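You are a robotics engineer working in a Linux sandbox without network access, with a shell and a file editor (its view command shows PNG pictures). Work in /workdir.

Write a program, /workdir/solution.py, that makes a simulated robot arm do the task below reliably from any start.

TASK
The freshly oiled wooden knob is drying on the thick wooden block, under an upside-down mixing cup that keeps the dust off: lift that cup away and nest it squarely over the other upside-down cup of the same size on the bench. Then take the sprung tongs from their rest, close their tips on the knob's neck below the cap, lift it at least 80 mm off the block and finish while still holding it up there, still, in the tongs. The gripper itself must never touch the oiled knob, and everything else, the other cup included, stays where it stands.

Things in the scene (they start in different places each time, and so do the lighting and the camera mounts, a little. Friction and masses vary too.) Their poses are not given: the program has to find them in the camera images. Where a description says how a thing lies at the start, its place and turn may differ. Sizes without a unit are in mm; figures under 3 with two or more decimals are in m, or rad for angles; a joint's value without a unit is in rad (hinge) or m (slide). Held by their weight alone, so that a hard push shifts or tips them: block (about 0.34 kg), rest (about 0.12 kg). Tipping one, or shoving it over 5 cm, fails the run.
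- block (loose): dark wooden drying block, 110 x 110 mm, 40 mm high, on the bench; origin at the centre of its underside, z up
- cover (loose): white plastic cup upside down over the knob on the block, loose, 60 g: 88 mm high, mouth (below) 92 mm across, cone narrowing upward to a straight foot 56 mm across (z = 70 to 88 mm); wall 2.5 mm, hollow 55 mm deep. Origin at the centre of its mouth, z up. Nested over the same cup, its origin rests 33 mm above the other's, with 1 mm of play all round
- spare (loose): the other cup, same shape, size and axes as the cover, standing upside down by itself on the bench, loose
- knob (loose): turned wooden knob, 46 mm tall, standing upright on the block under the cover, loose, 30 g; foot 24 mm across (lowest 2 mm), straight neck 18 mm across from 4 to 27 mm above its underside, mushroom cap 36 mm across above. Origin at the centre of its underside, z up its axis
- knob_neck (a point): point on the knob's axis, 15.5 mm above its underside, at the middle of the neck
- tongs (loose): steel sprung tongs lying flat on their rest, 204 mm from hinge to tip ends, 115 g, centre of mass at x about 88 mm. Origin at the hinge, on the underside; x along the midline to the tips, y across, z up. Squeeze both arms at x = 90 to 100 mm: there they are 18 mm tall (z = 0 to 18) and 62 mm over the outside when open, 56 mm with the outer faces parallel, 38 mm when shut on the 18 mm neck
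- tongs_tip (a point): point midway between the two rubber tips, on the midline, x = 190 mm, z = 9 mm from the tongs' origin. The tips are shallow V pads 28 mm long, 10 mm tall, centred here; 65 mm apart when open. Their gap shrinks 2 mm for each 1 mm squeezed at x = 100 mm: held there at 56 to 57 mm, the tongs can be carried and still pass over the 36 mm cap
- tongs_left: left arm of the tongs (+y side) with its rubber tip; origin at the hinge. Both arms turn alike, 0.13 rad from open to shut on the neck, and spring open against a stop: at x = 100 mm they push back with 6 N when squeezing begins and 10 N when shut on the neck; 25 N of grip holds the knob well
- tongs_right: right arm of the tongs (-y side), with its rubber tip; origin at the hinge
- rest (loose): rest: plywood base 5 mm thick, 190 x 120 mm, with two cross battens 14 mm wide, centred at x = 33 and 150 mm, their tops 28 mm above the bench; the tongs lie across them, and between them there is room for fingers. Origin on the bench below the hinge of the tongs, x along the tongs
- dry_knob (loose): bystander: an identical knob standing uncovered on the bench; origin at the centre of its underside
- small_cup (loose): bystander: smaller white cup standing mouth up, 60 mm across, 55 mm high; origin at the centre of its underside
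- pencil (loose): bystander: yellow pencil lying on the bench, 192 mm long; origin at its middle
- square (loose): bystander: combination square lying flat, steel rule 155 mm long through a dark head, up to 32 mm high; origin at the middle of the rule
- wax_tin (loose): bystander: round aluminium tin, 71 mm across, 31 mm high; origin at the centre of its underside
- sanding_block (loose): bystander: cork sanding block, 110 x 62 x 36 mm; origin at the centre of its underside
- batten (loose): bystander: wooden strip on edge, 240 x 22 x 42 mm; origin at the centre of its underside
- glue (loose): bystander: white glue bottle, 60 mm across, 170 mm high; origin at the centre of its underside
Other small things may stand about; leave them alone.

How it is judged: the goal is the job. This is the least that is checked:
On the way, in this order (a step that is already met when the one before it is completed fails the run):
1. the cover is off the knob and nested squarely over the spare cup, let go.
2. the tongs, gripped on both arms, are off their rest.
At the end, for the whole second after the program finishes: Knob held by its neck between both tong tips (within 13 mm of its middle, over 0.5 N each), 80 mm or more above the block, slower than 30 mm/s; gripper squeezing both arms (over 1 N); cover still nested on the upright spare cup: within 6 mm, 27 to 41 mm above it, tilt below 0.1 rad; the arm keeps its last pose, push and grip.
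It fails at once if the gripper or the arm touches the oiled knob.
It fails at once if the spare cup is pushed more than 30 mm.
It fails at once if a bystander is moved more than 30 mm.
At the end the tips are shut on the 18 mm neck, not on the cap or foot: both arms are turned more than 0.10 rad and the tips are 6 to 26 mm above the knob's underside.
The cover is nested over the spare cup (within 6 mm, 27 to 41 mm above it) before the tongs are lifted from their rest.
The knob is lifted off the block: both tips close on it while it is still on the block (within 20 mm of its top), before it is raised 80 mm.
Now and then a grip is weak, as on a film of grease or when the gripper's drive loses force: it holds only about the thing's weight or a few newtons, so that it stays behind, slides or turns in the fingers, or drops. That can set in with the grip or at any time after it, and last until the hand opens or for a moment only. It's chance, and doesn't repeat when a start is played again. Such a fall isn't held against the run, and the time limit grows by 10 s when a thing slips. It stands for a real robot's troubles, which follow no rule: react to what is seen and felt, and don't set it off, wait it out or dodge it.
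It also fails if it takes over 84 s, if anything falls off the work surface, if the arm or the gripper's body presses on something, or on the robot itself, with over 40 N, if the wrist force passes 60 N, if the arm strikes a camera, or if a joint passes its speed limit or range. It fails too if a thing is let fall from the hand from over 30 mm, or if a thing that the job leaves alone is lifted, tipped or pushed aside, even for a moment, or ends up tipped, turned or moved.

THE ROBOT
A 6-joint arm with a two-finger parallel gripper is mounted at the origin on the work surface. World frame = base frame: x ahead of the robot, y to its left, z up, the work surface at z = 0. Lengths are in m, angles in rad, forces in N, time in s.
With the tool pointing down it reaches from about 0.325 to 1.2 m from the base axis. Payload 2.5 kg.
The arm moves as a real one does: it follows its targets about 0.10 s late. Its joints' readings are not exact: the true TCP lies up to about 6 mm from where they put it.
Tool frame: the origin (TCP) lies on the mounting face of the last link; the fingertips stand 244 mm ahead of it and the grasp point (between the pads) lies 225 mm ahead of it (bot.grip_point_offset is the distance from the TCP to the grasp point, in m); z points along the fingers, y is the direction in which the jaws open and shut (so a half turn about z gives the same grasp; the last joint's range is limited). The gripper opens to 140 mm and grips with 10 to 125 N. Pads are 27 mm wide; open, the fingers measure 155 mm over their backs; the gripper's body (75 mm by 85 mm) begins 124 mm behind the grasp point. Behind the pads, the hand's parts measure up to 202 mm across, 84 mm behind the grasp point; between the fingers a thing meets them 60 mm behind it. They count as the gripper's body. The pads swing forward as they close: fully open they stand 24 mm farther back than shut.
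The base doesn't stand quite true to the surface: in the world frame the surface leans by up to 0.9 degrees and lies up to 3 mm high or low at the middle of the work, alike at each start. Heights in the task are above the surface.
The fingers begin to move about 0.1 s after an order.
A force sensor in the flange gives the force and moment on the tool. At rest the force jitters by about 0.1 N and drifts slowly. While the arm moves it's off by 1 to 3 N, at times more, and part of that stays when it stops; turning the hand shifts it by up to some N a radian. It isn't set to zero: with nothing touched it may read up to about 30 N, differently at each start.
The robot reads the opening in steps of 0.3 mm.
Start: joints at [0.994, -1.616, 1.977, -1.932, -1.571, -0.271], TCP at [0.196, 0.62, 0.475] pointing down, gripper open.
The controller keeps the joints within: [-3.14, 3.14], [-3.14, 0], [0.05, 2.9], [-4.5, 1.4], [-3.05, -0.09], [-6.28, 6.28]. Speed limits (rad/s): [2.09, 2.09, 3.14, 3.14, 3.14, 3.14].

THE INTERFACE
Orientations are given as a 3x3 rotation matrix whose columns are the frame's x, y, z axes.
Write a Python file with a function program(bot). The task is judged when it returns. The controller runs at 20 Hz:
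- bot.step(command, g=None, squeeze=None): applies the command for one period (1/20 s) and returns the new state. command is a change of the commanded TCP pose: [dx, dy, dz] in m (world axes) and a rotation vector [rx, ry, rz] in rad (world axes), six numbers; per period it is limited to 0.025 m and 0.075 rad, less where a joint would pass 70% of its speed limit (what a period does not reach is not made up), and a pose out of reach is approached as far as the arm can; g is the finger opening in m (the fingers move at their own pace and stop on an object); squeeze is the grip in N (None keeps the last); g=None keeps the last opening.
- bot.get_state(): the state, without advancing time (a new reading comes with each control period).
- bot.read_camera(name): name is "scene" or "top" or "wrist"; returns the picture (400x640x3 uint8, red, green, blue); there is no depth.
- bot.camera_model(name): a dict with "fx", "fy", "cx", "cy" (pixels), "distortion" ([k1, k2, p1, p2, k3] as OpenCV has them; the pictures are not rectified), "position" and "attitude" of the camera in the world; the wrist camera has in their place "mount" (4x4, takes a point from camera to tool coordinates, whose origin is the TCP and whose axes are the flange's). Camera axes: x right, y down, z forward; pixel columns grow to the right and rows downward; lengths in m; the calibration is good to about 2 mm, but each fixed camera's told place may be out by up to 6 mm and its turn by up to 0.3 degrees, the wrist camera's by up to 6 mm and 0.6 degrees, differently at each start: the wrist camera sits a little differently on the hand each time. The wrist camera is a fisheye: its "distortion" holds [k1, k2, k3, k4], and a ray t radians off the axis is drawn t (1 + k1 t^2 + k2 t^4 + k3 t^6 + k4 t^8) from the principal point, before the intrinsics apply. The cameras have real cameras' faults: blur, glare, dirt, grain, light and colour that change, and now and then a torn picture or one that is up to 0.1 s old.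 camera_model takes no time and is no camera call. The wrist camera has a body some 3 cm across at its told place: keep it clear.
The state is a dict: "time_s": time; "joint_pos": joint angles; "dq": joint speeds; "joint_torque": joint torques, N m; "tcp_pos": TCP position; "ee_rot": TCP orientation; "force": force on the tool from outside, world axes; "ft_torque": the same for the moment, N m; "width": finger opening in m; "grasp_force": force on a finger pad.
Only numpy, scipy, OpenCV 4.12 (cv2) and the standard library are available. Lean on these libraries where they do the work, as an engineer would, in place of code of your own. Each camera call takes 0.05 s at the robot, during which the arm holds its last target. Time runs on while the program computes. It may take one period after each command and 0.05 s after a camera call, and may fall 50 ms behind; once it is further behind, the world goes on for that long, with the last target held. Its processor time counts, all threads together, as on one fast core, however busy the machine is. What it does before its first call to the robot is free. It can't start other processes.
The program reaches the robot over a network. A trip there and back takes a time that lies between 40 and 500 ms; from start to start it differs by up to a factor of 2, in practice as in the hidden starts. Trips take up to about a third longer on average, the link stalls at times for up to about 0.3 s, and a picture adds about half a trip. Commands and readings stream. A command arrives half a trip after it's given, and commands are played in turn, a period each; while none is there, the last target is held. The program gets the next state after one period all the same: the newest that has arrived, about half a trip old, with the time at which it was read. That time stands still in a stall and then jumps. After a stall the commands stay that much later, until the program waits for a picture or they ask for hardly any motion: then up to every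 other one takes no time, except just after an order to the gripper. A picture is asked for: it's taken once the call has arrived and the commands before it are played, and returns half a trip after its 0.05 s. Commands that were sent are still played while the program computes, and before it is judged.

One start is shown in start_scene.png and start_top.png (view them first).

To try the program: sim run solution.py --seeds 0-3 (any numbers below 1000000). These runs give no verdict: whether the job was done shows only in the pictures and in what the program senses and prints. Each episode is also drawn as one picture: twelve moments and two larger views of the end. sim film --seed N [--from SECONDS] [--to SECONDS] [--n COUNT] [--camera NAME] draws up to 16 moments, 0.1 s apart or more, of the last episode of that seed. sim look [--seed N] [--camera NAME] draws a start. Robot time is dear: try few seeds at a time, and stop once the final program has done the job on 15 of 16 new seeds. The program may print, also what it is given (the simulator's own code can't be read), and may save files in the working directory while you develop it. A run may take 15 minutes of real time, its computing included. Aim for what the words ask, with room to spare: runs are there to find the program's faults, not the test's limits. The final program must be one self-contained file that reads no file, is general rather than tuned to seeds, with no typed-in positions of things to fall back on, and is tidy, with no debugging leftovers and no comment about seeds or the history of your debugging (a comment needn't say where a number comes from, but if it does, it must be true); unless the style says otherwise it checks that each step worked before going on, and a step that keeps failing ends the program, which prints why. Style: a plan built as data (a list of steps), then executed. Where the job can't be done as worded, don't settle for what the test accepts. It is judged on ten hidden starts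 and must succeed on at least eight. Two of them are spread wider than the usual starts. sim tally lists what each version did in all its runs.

View /workdir/start_scene.png

View /workdir/start_top.png

```bash
cd /workdir; ls -la; sim --help; sim run --help; sim film --help; sim look --help; nproc; python3 -c "import numpy, scipy, cv2; print(numpy.__version__, scipy.__version__, cv2.__version__)"; pip list 2>/dev/null
```

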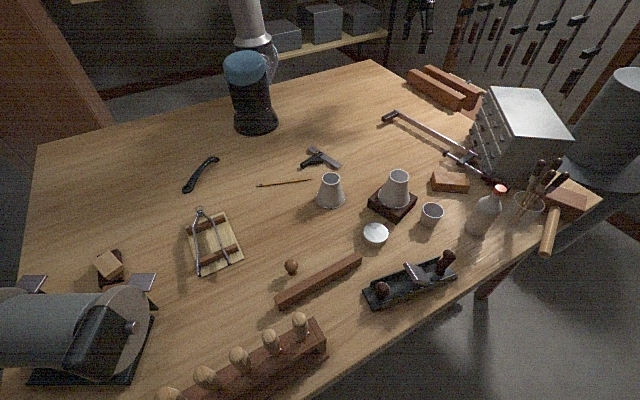

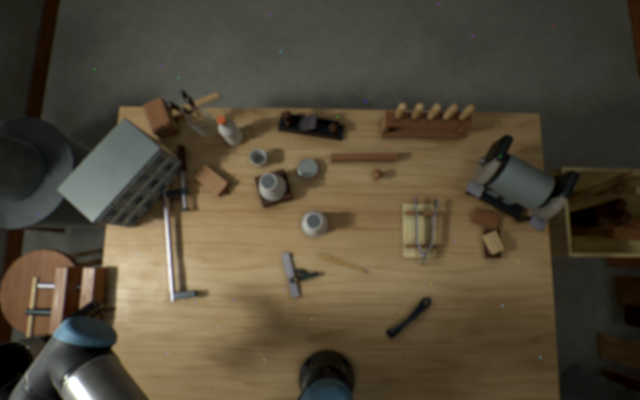

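```text
total 816
drwxr-xr-x  3 agent agent   4096 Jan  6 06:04 .
drwxr-xr-x 23 root  root    4096 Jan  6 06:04 ..
drwxr-xr-x  2 agent agent   4096 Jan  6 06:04 pics
-rw-r--r--  1 agent agent 530002 Jan  1  1970 start_scene.png
-rw-r--r--  1 agent agent 286943 Jan  1  1970 start_top.png
usage: sim [-h] {run,look,film,tally} ...

positional arguments:
  {run,look,film,tally}

options:
  -h, --help            show this help message and exit
usage: sim run [-h] [--seeds SEEDS] [--film] program

positional arguments:
  program

options:
  -h, --help     show this help message and exit
  --seeds SEEDS
  --film
usage: sim film [-h] [--seed SEED] [--from START] [--to STOP] [--n N]
                [--camera CAMERA]

options:
  -h, --help       show this help message and exit
  --seed SEED
  --from START
  --to STOP
  --n N
  --camera CAMERA
usage: sim look [-h] [--seed SEED] [--camera CAMERA]

options:
  -h, --help       show this help message and exit
  --seed SEED
  --camera CAMERA
4
2.3.5 1.16.1 4.12.0
```

```bash
cd /workdir; for s in 1 2 3; do sim look --seed $s --camera top; sim look --seed $s --camera scene; done; sim look --seed 1 --camera wrist; ls pics; sim tally
```

```text
picture: /workdir/pics/look_1.png
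picture: /workdir/pics/look_2.png
picture: /workdir/pics/look_3.png
picture: /workdir/pics/look_4.png
picture: /workdir/pics/look_5.png
picture: /workdir/pics/look_6.png
picture: /workdir/pics/look_7.png
look_1.png
look_2.png
look_3.png
look_4.png
look_5.png
look_6.png
look_7.png
no runs yet
```

```bash
cd /workdir; python3 -c "
import cv2,numpy as np
I=[cv2.imread(f'pics/look_{i}.png') for i in range(1,8)]
print([i.shape for i in I])
cv2.imwrite('m.png',np.vstack([np.hstack(I[0:2]),np.hstack(I[2:4]),np.hstack(I[4:6])]))
"
```

View /workdir/m.png

View /workdir/pics/look_7.png

```text
[(400, 640, 3), (400, 640, 3), (400, 640, 3), (400, 640, 3), (400, 640, 3), (400, 640, 3), (400, 640, 3)]
```

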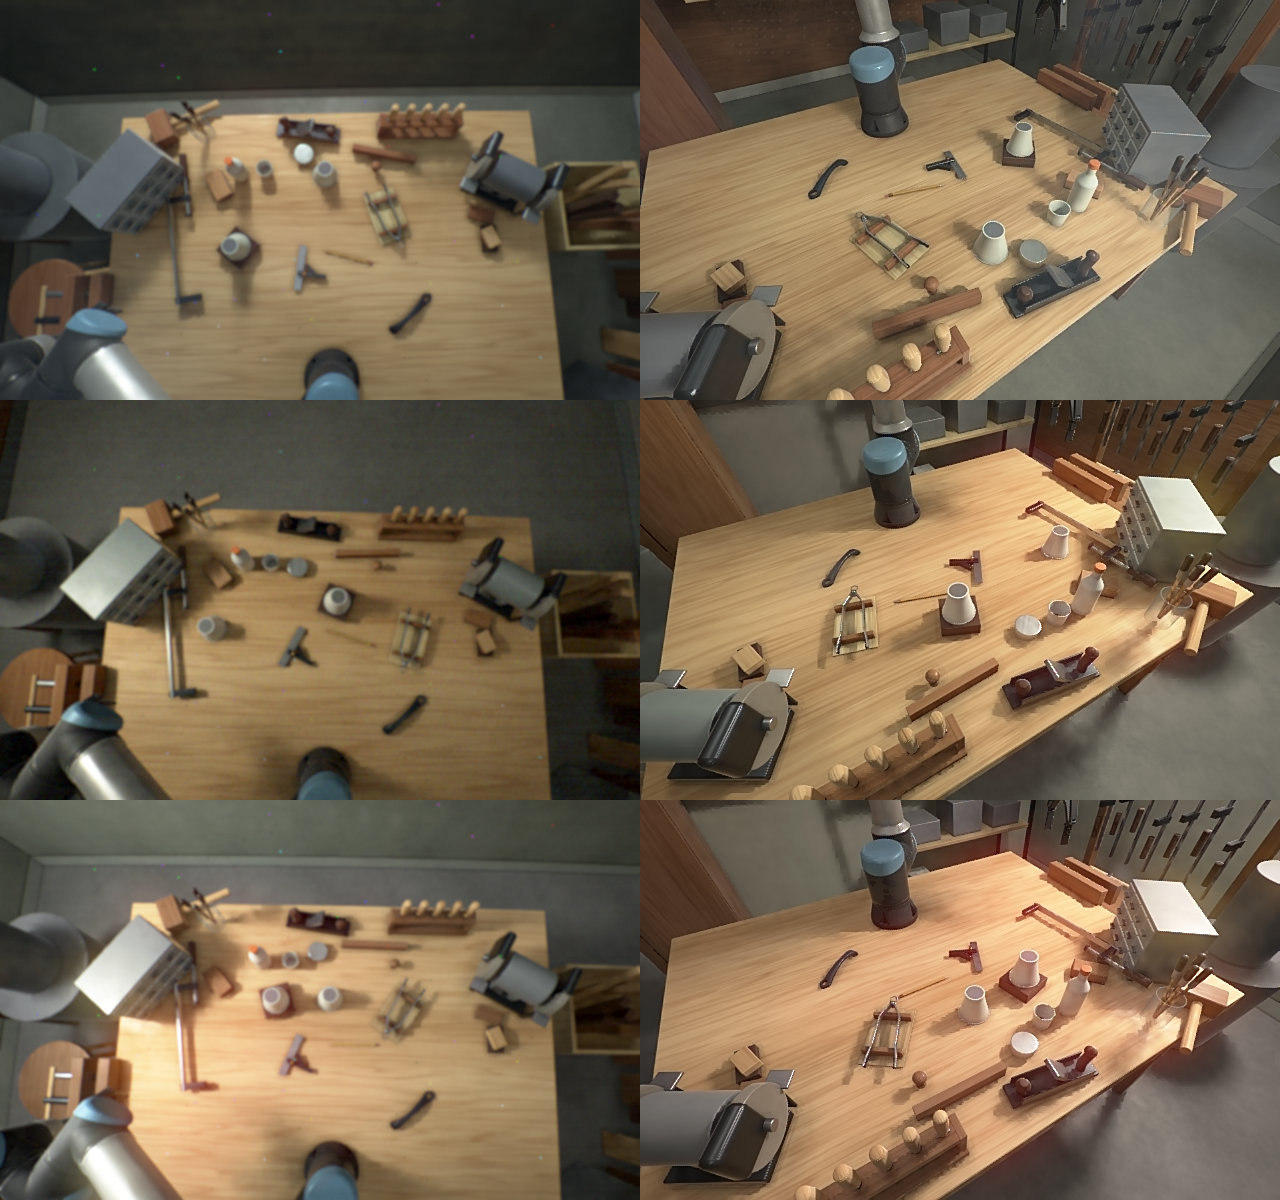

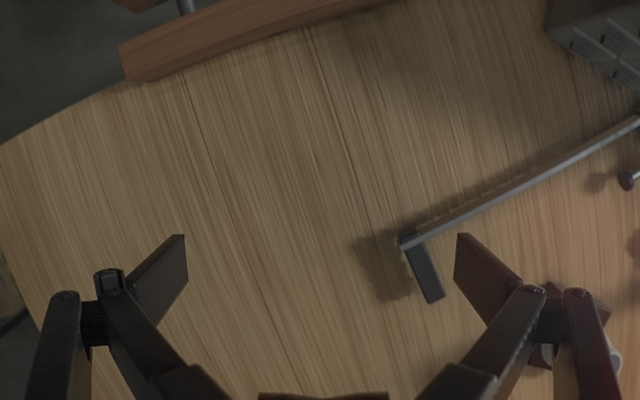

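```bash
cd /workdir; mkdir -p d; cat > probe.py <<'E'
import numpy as np, cv2, pickle, time
from scipy.spatial.transform import Rotation as Ro
np.set_printoptions(precision=4,suppress=True)
def program(bot):
    s=bot.get_state(); print(s); print(bot.grip_point_offset, [a for a in dir(bot) if a[0]!='_'])
    M={n:bot.camera_model(n) for n in ('scene','top','wrist')}
    print(M)
    D=dict(M=M,shots=[],log=[])
    def shot(n):
        t=bot.get_state()['time_s']; im=bot.read_camera(n); s=bot.get_state(); print(n,t,s['time_s']); D['shots'].append((n,im,s))
    shot('scene');shot('top');shot('wrist')
    p=np.array(s['tcp_pos']);R=np.array(s['ee_rot'])
    def move(p1,R1,T,g=None):
        nonlocal p,R
        n=int(T*20); rv=Ro.from_matrix(R1@R.T).as_rotvec(); u=np.linspace(0,1,n+1); u=u*u*(3-2*u)
        for d in np.diff(u):
            s=bot.step(np.r_[(p1-p)*d,rv*d],g); D['log'].append(s)
        for i in range(12): s=bot.step(np.zeros(6)); D['log'].append(s)
        p=np.array(p1);R=R1
        print('at',s['time_s'],s['tcp_pos']-p,s['joint_pos'],s['force'],s['width'])
    def down(a): return Ro.from_euler('z',a).as_matrix()@np.diag([1,-1,-1.])
    a=np.arctan2(R[1,0],R[0,0]); print('yaw',a)
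    move(np.array([.55,.2,.5]),down(0),2.5); shot('wrist')
    move(np.array([.55,-.0,.5]),down(0),1.5,0.07); shot('wrist')
    move(np.array([.55,-.25,.45]),down(0),1.5,0.0); shot('wrist')
    move(np.array([.55,-.25,.36]),down(0),1.5,0.1); shot('wrist')
    pickle.dump(D,open('d/probe.pkl','wb'))
E
sim run probe.py --seeds 1
```

```text
seed 1: ran (12.2 s)
  peaks (forces smoothed over 0.04 s; joint_speed as a share of its limit): {'wrist_N': 0.97, 'joint_speed': 0.29}
  printed:
    {'time_s': 0.0, 'joint_pos': array([ 0.994 , -1.6163,  1.9774, -1.9319, -1.5708, -0.271 ]), 'dq': array([-0.0003,  0.0003, -0.0012,  0.    ,  0.0017,  0.0013]), 'joint_torque': array([  0.0982, -39.7208, -44.6919,  -4.2685,   0.0373,   0.0103]), 'tcp_pos': array([0.1957, 0.6199, 0.4751]), 'ee_rot': array([[ 0.3011,  0.9536, -0.    ],
           [ 0.9536, -0.3011,  0.    ],
           [ 0.    , -0.    , -1.    ]]), 'force': array([ 0.88  , -6.9762, -2.9874]), 'ft_torque': array([-0.0683,  0.0296, -0.0736]), 'grasp_force': 0.0, 'width': 0.140008}
    0.2251 ['MotionError', 'camera_model', 'get_state', 'grip_point_offset', 'read_camera', 'step']
    {'scene': {'fx': 290.55555555555554, 'fy': 290.55555555555554, 'cx': 319.77777777777777, 'cy': 199.77777777777777, 'distortion': array([0., 0., 0., 0., 0.]), 'position': array([ 1.0321, -0.2859,  0.661 ]), 'attitude': array([[ 0.5301,  0.626 , -0.5719],
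           [ 0.8479, -0.3911,  0.3578],
           [ 0.0003, -0.6746, -0.7382]])}, 'top': {'fx': 334.0, 'fy': 334.0, 'cx': 330.64285714285717, 'cy': 208.07142857142858, 'distortion': array([-0.0295,  0.    ,  0.    ,  0.    ,  0.    ]), 'position': array([0.3759, 0.0108, 1.2128]), 'attitude': array([[-0.0199, -0.9859,  0.1661],
           [-0.9998,  0.0186, -0.0094],
           [ 0.0062, -0.1662, -0.9861]])}, 'wrist': {'fx': 419.3, 'fy': 419.0, 'cx': 319.5, 'cy': 199.5, 'distortion': array([-0.012,  0.   ,  0.   ,  0.   ]), 'mount': array([[ 0.0003, -0.9757, -0.2191,  0.0723],
           [ 1.    ,  0.0002,  0.0002, -0.0043],
           [-0.0002, -0.2191,  0.9757,  0.02  ],
           [ 0.    ,  0.    ,  0.    ,  1.    ]])}}
    scene 0.0 0.15
    top 0.15 0.3417
    wrist 0.3417 0.55
    yaw 1.2649921419914147
    at 3.65 [ 0. -0. -0.] [ 0.0469 -1.7461  2.0449 -1.8696 -1.5708  0.0469] [-5.6626 -6.3773 -3.0988] 0.140008
    wrist 3.65 3.8917
    at 5.9917 [-0. -0.  0.] [-0.3219 -1.8121  2.0956 -1.8543 -1.5708 -0.3219] [-6.1904 -6.4203 -3.0002] 0.069856
    wrist 5.9917 6.2083
    at 8.3083 [0. 0. 0.] [-0.7188 -1.6799  2.0827 -1.9736 -1.5708 -0.7188] [-4.9647 -6.8134 -2.5295] 0.0
    wrist 8.3083 8.5333
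    at 10.6333 [ 0. -0. -0.] [-0.7188 -1.5972  2.1863 -2.1599 -1.5708 -0.7188] [-4.8211 -6.8505 -2.8555] 0.100048
    wrist 10.6333 10.85
seed 1 drawn, picture: /workdir/pics/film_1_1.png
1 run
```

```bash
cd /workdir; python3 -c "
import cv2,numpy as np,pickle
D=pickle.load(open('d/probe.pkl','rb'))
I=[s[1][:,:,::-1] for s in D['shots']]
cv2.imwrite('m.png',np.vstack([np.hstack(I[3:5]),np.hstack(I[5:7])]))
for s in D['log'][50:125]: print(s['time_s'],s['tcp_pos'].round(4),round(s['width'],4),s['force'].round(2))
"
```

View /workdir/m.png

View /workdir/pics/film_1_1.png

```text
3.1 [0.5454 0.2055 0.4997] 0.14 [-5.49 -7.18 -3.47]
3.1417 [0.5473 0.2033 0.4998] 0.14 [-4.89 -6.6  -2.88]
3.2 [0.549  0.2012 0.5   ] 0.14 [-4.34 -7.02 -3.45]
3.25 [0.5497 0.2004 0.4999] 0.14 [-4.56 -6.44 -3.63]
3.3 [0.5499 0.2001 0.5   ] 0.14 [-5.59 -6.88 -3.09]
3.35 [0.55 0.2  0.5 ] 0.14 [-5.73 -6.88 -2.95]
3.4 [0.55 0.2  0.5 ] 0.14 [-5.64 -6.43 -2.74]
3.45 [0.55 0.2  0.5 ] 0.14 [-5.79 -6.2  -2.99]
3.5 [0.55 0.2  0.5 ] 0.14 [-5.62 -6.26 -3.08]
3.5417 [0.55 0.2  0.5 ] 0.14 [-5.68 -6.42 -3.25]
3.6 [0.55 0.2  0.5 ] 0.14 [-5.57 -6.35 -3.21]
3.65 [0.55 0.2  0.5 ] 0.14 [-5.66 -6.38 -3.1 ]
3.925 [0.55 0.2  0.5 ] 0.14 [-5.5  -6.5  -2.97]
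3.9917 [0.55 0.2  0.5 ] 0.14 [-5.62 -6.35 -3.06]
4.0417 [0.55 0.2  0.5 ] 0.14 [-5.69 -5.92 -3.03]
4.0917 [0.55   0.1997 0.5   ] 0.14 [-5.51 -5.46 -3.54]
4.1417 [0.55   0.1987 0.5   ] 0.1302 [-5.13 -5.97 -3.33]
4.1917 [0.55   0.1972 0.5   ] 0.1178 [-5.63 -6.22 -3.58]
4.25 [0.55  0.194 0.5  ] 0.103 [-5.48 -6.41 -3.77]
4.2833 [0.55   0.1915 0.5   ] 0.0947 [-5.44 -5.24 -3.5 ]
4.3333 [0.55   0.1868 0.5   ] 0.0823 [-5.96 -6.24 -2.5 ]
4.4 [0.55   0.1792 0.5   ] 0.0704 [-5.58 -5.57 -1.81]
4.4417 [0.55   0.1737 0.5   ] 0.0702 [-5.37 -6.63 -2.37]
4.4917 [0.55   0.1664 0.5   ] 0.0699 [-5.08 -5.15 -2.28]
4.55 [0.55   0.1571 0.5   ] 0.0699 [-3.45 -5.51 -1.96]
4.5917 [0.5501 0.15   0.5   ] 0.0699 [-5.44 -7.01 -2.06]
4.625 [0.5501 0.1441 0.5   ] 0.0699 [-3.48 -6.55 -2.7 ]
4.6833 [0.5501 0.1333 0.5   ] 0.0699 [-4.82 -7.37 -3.77]
4.7417 [0.5501 0.1221 0.5   ] 0.0699 [-3.97 -6.07 -2.87]
4.7917 [0.5501 0.1123 0.5   ] 0.0699 [-5.78 -6.75 -2.49]
4.8417 [0.5501 0.1024 0.5   ] 0.0699 [-4.56 -5.98 -2.71]
4.8917 [0.5501 0.0924 0.5   ] 0.0699 [-5.09 -6.86 -3.5 ]
4.9333 [0.5501 0.0842 0.5   ] 0.0699 [-5.97 -6.78 -3.15]
4.9833 [0.5501 0.0744 0.5   ] 0.0699 [-6.53 -8.09 -1.43]
5.0417 [0.5501 0.0633 0.5   ] 0.0699 [-6.3  -6.04 -2.73]
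5.075 [0.5501 0.0572 0.5   ] 0.0699 [-6.32 -6.44 -3.25]
5.1417 [0.5501 0.0455 0.5   ] 0.0699 [-4.51 -7.05 -2.15]
5.1833 [0.5501 0.0386 0.5   ] 0.0699 [-5.33 -6.81 -1.95]
5.2417 [0.5501 0.0297 0.5   ] 0.0699 [-5.13 -5.95 -4.27]
5.2833 [0.5501 0.0242 0.5   ] 0.0699 [-5.85 -7.47 -3.9 ]
5.3333 [0.55   0.0183 0.5   ] 0.0699 [-6.21 -7.1  -3.03]
5.3917 [0.55   0.0121 0.5   ] 0.0699 [-6.03 -7.29 -3.93]
5.4417 [0.55   0.0076 0.5   ] 0.0699 [-5.2  -7.34 -3.1 ]
5.5 [0.55   0.0037 0.5   ] 0.0699 [-5.53 -7.69 -3.06]
5.5333 [0.55   0.0022 0.5   ] 0.0699 [-4.73 -6.92 -2.62]
5.5917 [0.55   0.0006 0.5   ] 0.0699 [-5.36 -6.61 -3.12]
5.65 [5.5e-01 1.0e-04 5.0e-01] 0.0699 [-5.8  -6.57 -3.36]
5.6833 [0.55 0.   0.5 ] 0.0699 [-5.84 -6.46 -3.11]
5.7417 [ 0.55 -0.    0.5 ] 0.0699 [-5.94 -6.34 -2.95]
5.7917 [ 0.55 -0.    0.5 ] 0.0699 [-5.91 -6.53 -3.06]
5.8417 [ 0.55 -0.    0.5 ] 0.0699 [-5.61 -6.59 -2.91]
5.8917 [ 0.55 -0.    0.5 ] 0.0699 [-5.99 -6.39 -3.06]
5.9417 [0.55 0.   0.5 ] 0.0699 [-5.98 -6.36 -2.84]
5.9917 [ 0.55 -0.    0.5 ] 0.0699 [-6.19 -6.42 -3.  ]
6.2667 [ 0.55 -0.    0.5 ] 0.0699 [-6.06 -6.36 -3.  ]
6.3083 [ 0.55 -0.    0.5 ] 0.0699 [-5.8  -6.51 -2.74]
6.3667 [ 0.55 -0.    0.5 ] 0.0699 [-6.05 -6.3  -3.1 ]
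6.4167 [ 5.500e-01 -4.000e-04  4.999e-01] 0.0699 [-5.88 -5.46 -2.54]
6.4583 [ 0.55   -0.0014  0.4998] 0.0622 [-5.58 -5.46 -3.26]
6.5167 [ 0.55   -0.0042  0.4992] 0.0477 [-5.26 -6.   -2.83]
6.5667 [ 0.55   -0.008   0.4985] 0.0352 [-5.36 -5.23 -3.06]
6.625 [ 0.55   -0.0136  0.4973] 0.0204 [-4.67 -5.48 -2.88]
6.6667 [ 0.55   -0.0187  0.4963] 0.0101 [-6.07 -6.21 -1.84]
6.7167 [ 0.55   -0.026   0.4949] 0.0006 [-6.58 -7.83 -2.23]
6.7667 [ 0.5501 -0.0343  0.4932] 0.0 [-5.52 -6.41 -2.23]
6.8083 [ 0.5501 -0.0419  0.4917] 0.0 [-5.44 -4.98 -4.45]
6.8667 [ 0.5501 -0.0536  0.4893] 0.0 [-4.09 -4.89 -3.1 ]
6.9167 [ 0.5501 -0.0642  0.4872] 0.0 [-6.94 -6.91 -3.72]
6.9667 [ 0.5501 -0.0745  0.485 ] 0.0 [-6.71 -4.94 -1.91]
7.0167 [ 0.5501 -0.0856  0.4828] 0.0 [-5.56 -6.67 -3.37]
7.0667 [ 0.5501 -0.0974  0.4806] 0.0 [-4.92 -7.46 -2.69]
7.1167 [ 0.5502 -0.1096  0.4781] 0.0 [-6.68 -3.78 -1.74]
7.1667 [ 0.5502 -0.122   0.4757] 0.0 [-6.19 -4.48 -3.76]
7.2 [ 0.5502 -0.1303  0.474 ] 0.0 [-6.68 -5.89 -3.83]
7.2667 [ 0.5502 -0.1468  0.4707] 0.0 [-5.35 -8.37 -3.44]
```

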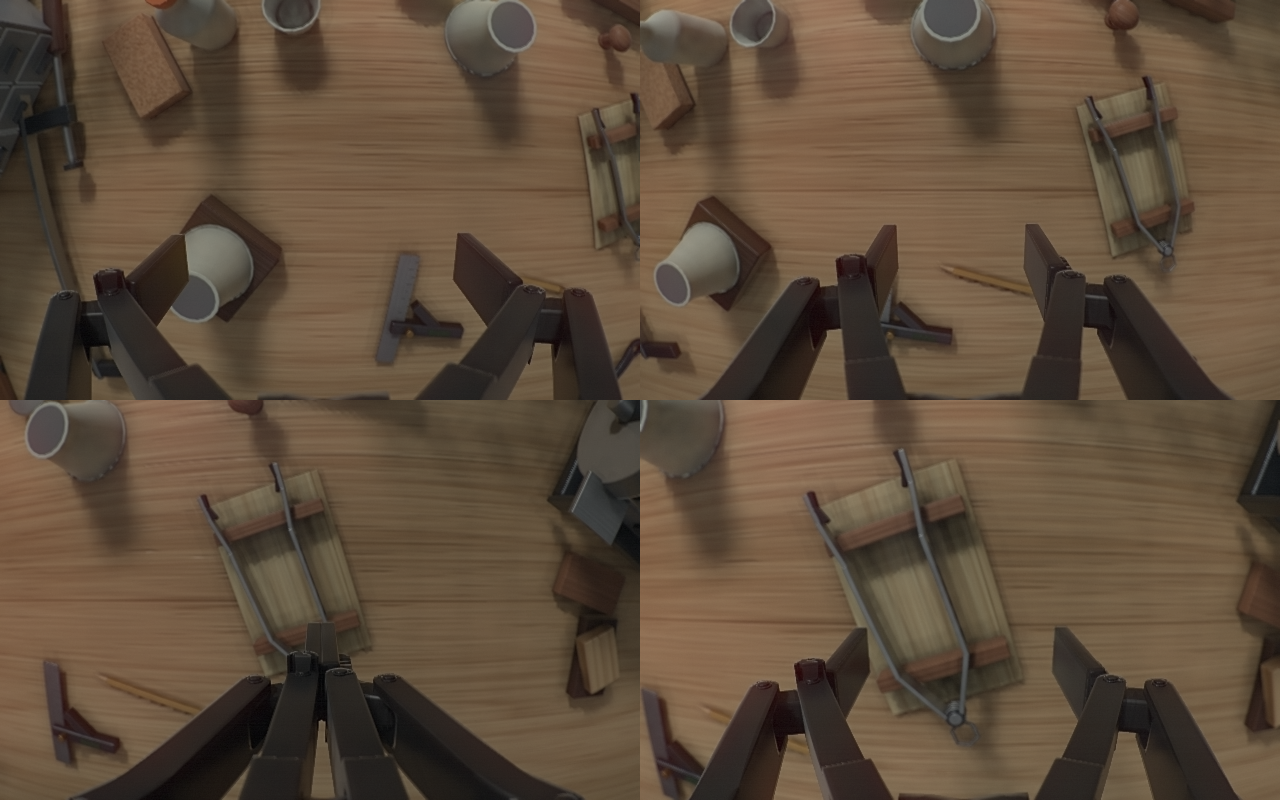

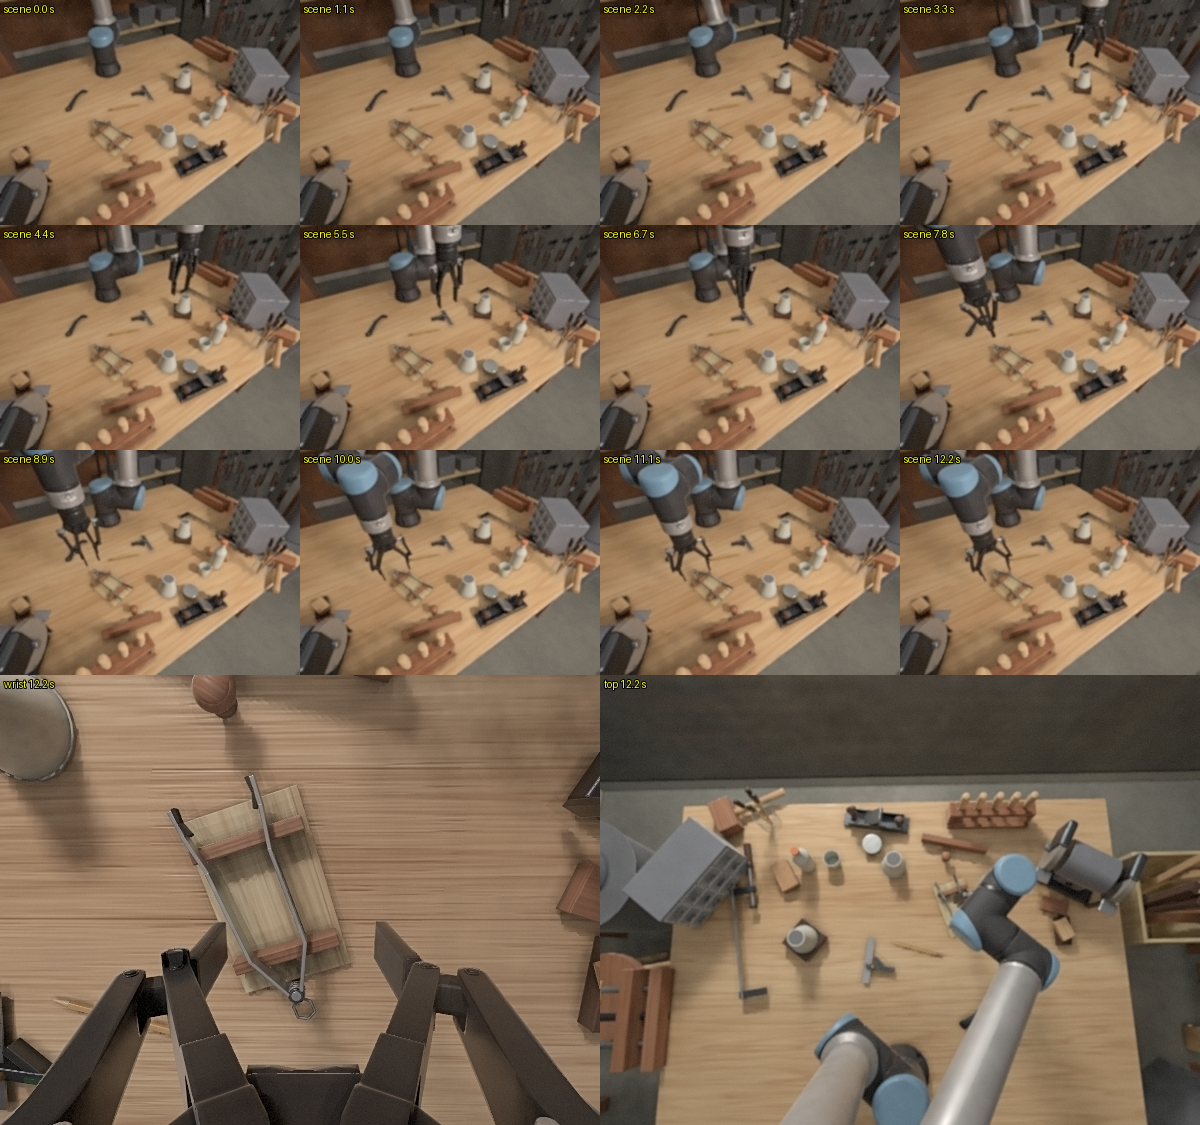

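```bash
cd /workdir; cat > probe2.py <<'E'
import numpy as np, pickle, hashlib
def program(bot):
    M={n:bot.camera_model(n) for n in ('scene','top','wrist')}
    D=dict(M=M,shots=[])
    for n in ('scene','top','wrist'):
        im=bot.read_camera(n); s=bot.get_state(); D['shots'].append((n,im,s))
    import glob
    k=hashlib.md5(M['scene']['position'].tobytes()).hexdigest()[:6]
    print(k,s['time_s'],M['wrist']['mount'][:3].round(4).tolist(),M['wrist']['fx'],M['scene']['position'].round(3),M['top']['position'].round(3))
    pickle.dump(D,open(f'd/s_{k}.pkl','wb'))
E
sim run probe2.py --seeds 0-15 | grep -v peaks | grep -v printed | grep -v drawn | tee d/s.txt
```

```text
seed 0: ran (1.92 s)
    a21395 0.5667 [[0.0003, -0.9757, -0.2191, 0.0723], [1.0, 0.0002, 0.0002, -0.0043], [-0.0002, -0.2191, 0.9757, 0.02]] 419.3 [ 1.029 -0.264  0.699] [0.393 0.    1.192]
seed 1: ran (1.9 s)
    d989b4 0.55 [[0.0003, -0.9757, -0.2191, 0.0723], [1.0, 0.0002, 0.0002, -0.0043], [-0.0002, -0.2191, 0.9757, 0.02]] 419.3 [ 1.032 -0.286  0.661] [0.376 0.011 1.213]
seed 2: ran (1.97 s)
    6661af 0.625 [[0.0003, -0.9757, -0.2191, 0.0723], [1.0, 0.0002, 0.0002, -0.0043], [-0.0002, -0.2191, 0.9757, 0.02]] 419.3 [ 1.049 -0.258  0.685] [0.387 0.028 1.218]
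seed 3: ran (2.03 s)
    011d97 0.675 [[0.0003, -0.9757, -0.2191, 0.0723], [1.0, 0.0002, 0.0002, -0.0043], [-0.0002, -0.2191, 0.9757, 0.02]] 419.3 [ 1.048 -0.273  0.686] [0.4   0.011 1.219]
seed 4: ran (1.77 s)
    1ce6c3 0.4417 [[0.0003, -0.9757, -0.2191, 0.0723], [1.0, 0.0002, 0.0002, -0.0043], [-0.0002, -0.2191, 0.9757, 0.02]] 419.3 [ 1.045 -0.248  0.686] [ 0.377 -0.002  1.216]
seed 5: ran (2.16 s)
    15622b 0.7833 [[0.0003, -0.9757, -0.2191, 0.0723], [1.0, 0.0002, 0.0002, -0.0043], [-0.0002, -0.2191, 0.9757, 0.02]] 419.3 [ 1.036 -0.276  0.685] [0.386 0.023 1.204]
seed 6: ran (1.95 s)
    870371 0.6 [[0.0003, -0.9757, -0.2191, 0.0723], [1.0, 0.0002, 0.0002, -0.0043], [-0.0002, -0.2191, 0.9757, 0.02]] 419.3 [ 1.031 -0.27   0.692] [ 0.413 -0.003  1.207]
seed 7: ran (1.77 s)
    85cbd3 0.4417 [[0.0003, -0.9757, -0.2191, 0.0723], [1.0, 0.0002, 0.0002, -0.0043], [-0.0002, -0.2191, 0.9757, 0.02]] 419.3 [ 1.024 -0.282  0.66 ] [3.730e-01 1.000e-03 1.197e+00]
seed 8: ran (1.78 s)
    43c862 0.45 [[0.0003, -0.9757, -0.2191, 0.0723], [1.0, 0.0002, 0.0002, -0.0043], [-0.0002, -0.2191, 0.9757, 0.02]] 419.3 [ 1.063 -0.265  0.66 ] [0.408 0.019 1.209]
seed 9: ran (1.77 s)
    167228 0.4417 [[0.0003, -0.9757, -0.2191, 0.0723], [1.0, 0.0002, 0.0002, -0.0043], [-0.0002, -0.2191, 0.9757, 0.02]] 419.3 [ 1.037 -0.257  0.672] [0.386 0.01  1.218]
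seed 10: ran (1.96 s)
    0aea79 0.6 [[0.0003, -0.9757, -0.2191, 0.0723], [1.0, 0.0002, 0.0002, -0.0043], [-0.0002, -0.2191, 0.9757, 0.02]] 419.3 [ 1.032 -0.259  0.683] [4.130e-01 1.000e-03 1.223e+00]
seed 11: ran (1.93 s)
    55daad 0.5583 [[0.0003, -0.9757, -0.2191, 0.0723], [1.0, 0.0002, 0.0002, -0.0043], [-0.0002, -0.2191, 0.9757, 0.02]] 419.3 [ 1.024 -0.248  0.684] [0.383 0.003 1.223]
seed 12: ran (1.88 s)
    ffe6cc 0.5417 [[0.0003, -0.9757, -0.2191, 0.0723], [1.0, 0.0002, 0.0002, -0.0043], [-0.0002, -0.2191, 0.9757, 0.02]] 419.3 [ 1.036 -0.258  0.695] [0.395 0.017 1.206]
seed 13: ran (1.84 s)
    027d74 0.4833 [[0.0003, -0.9757, -0.2191, 0.0723], [1.0, 0.0002, 0.0002, -0.0043], [-0.0002, -0.2191, 0.9757, 0.02]] 419.3 [ 1.053 -0.263  0.689] [0.41  0.008 1.22 ]
seed 14: ran (1.78 s)
    54f6bb 0.4417 [[0.0003, -0.9757, -0.2191, 0.0723], [1.0, 0.0002, 0.0002, -0.0043], [-0.0002, -0.2191, 0.9757, 0.02]] 419.3 [ 1.048 -0.275  0.679] [0.407 0.01  1.21 ]
seed 15: ran (1.86 s)
    b96629 0.5167 [[0.0003, -0.9757, -0.2191, 0.0723], [1.0, 0.0002, 0.0002, -0.0043], [-0.0002, -0.2191, 0.9757, 0.02]] 419.3 [ 1.031 -0.289  0.671] [0.383 0.015 1.218]
16 run
```

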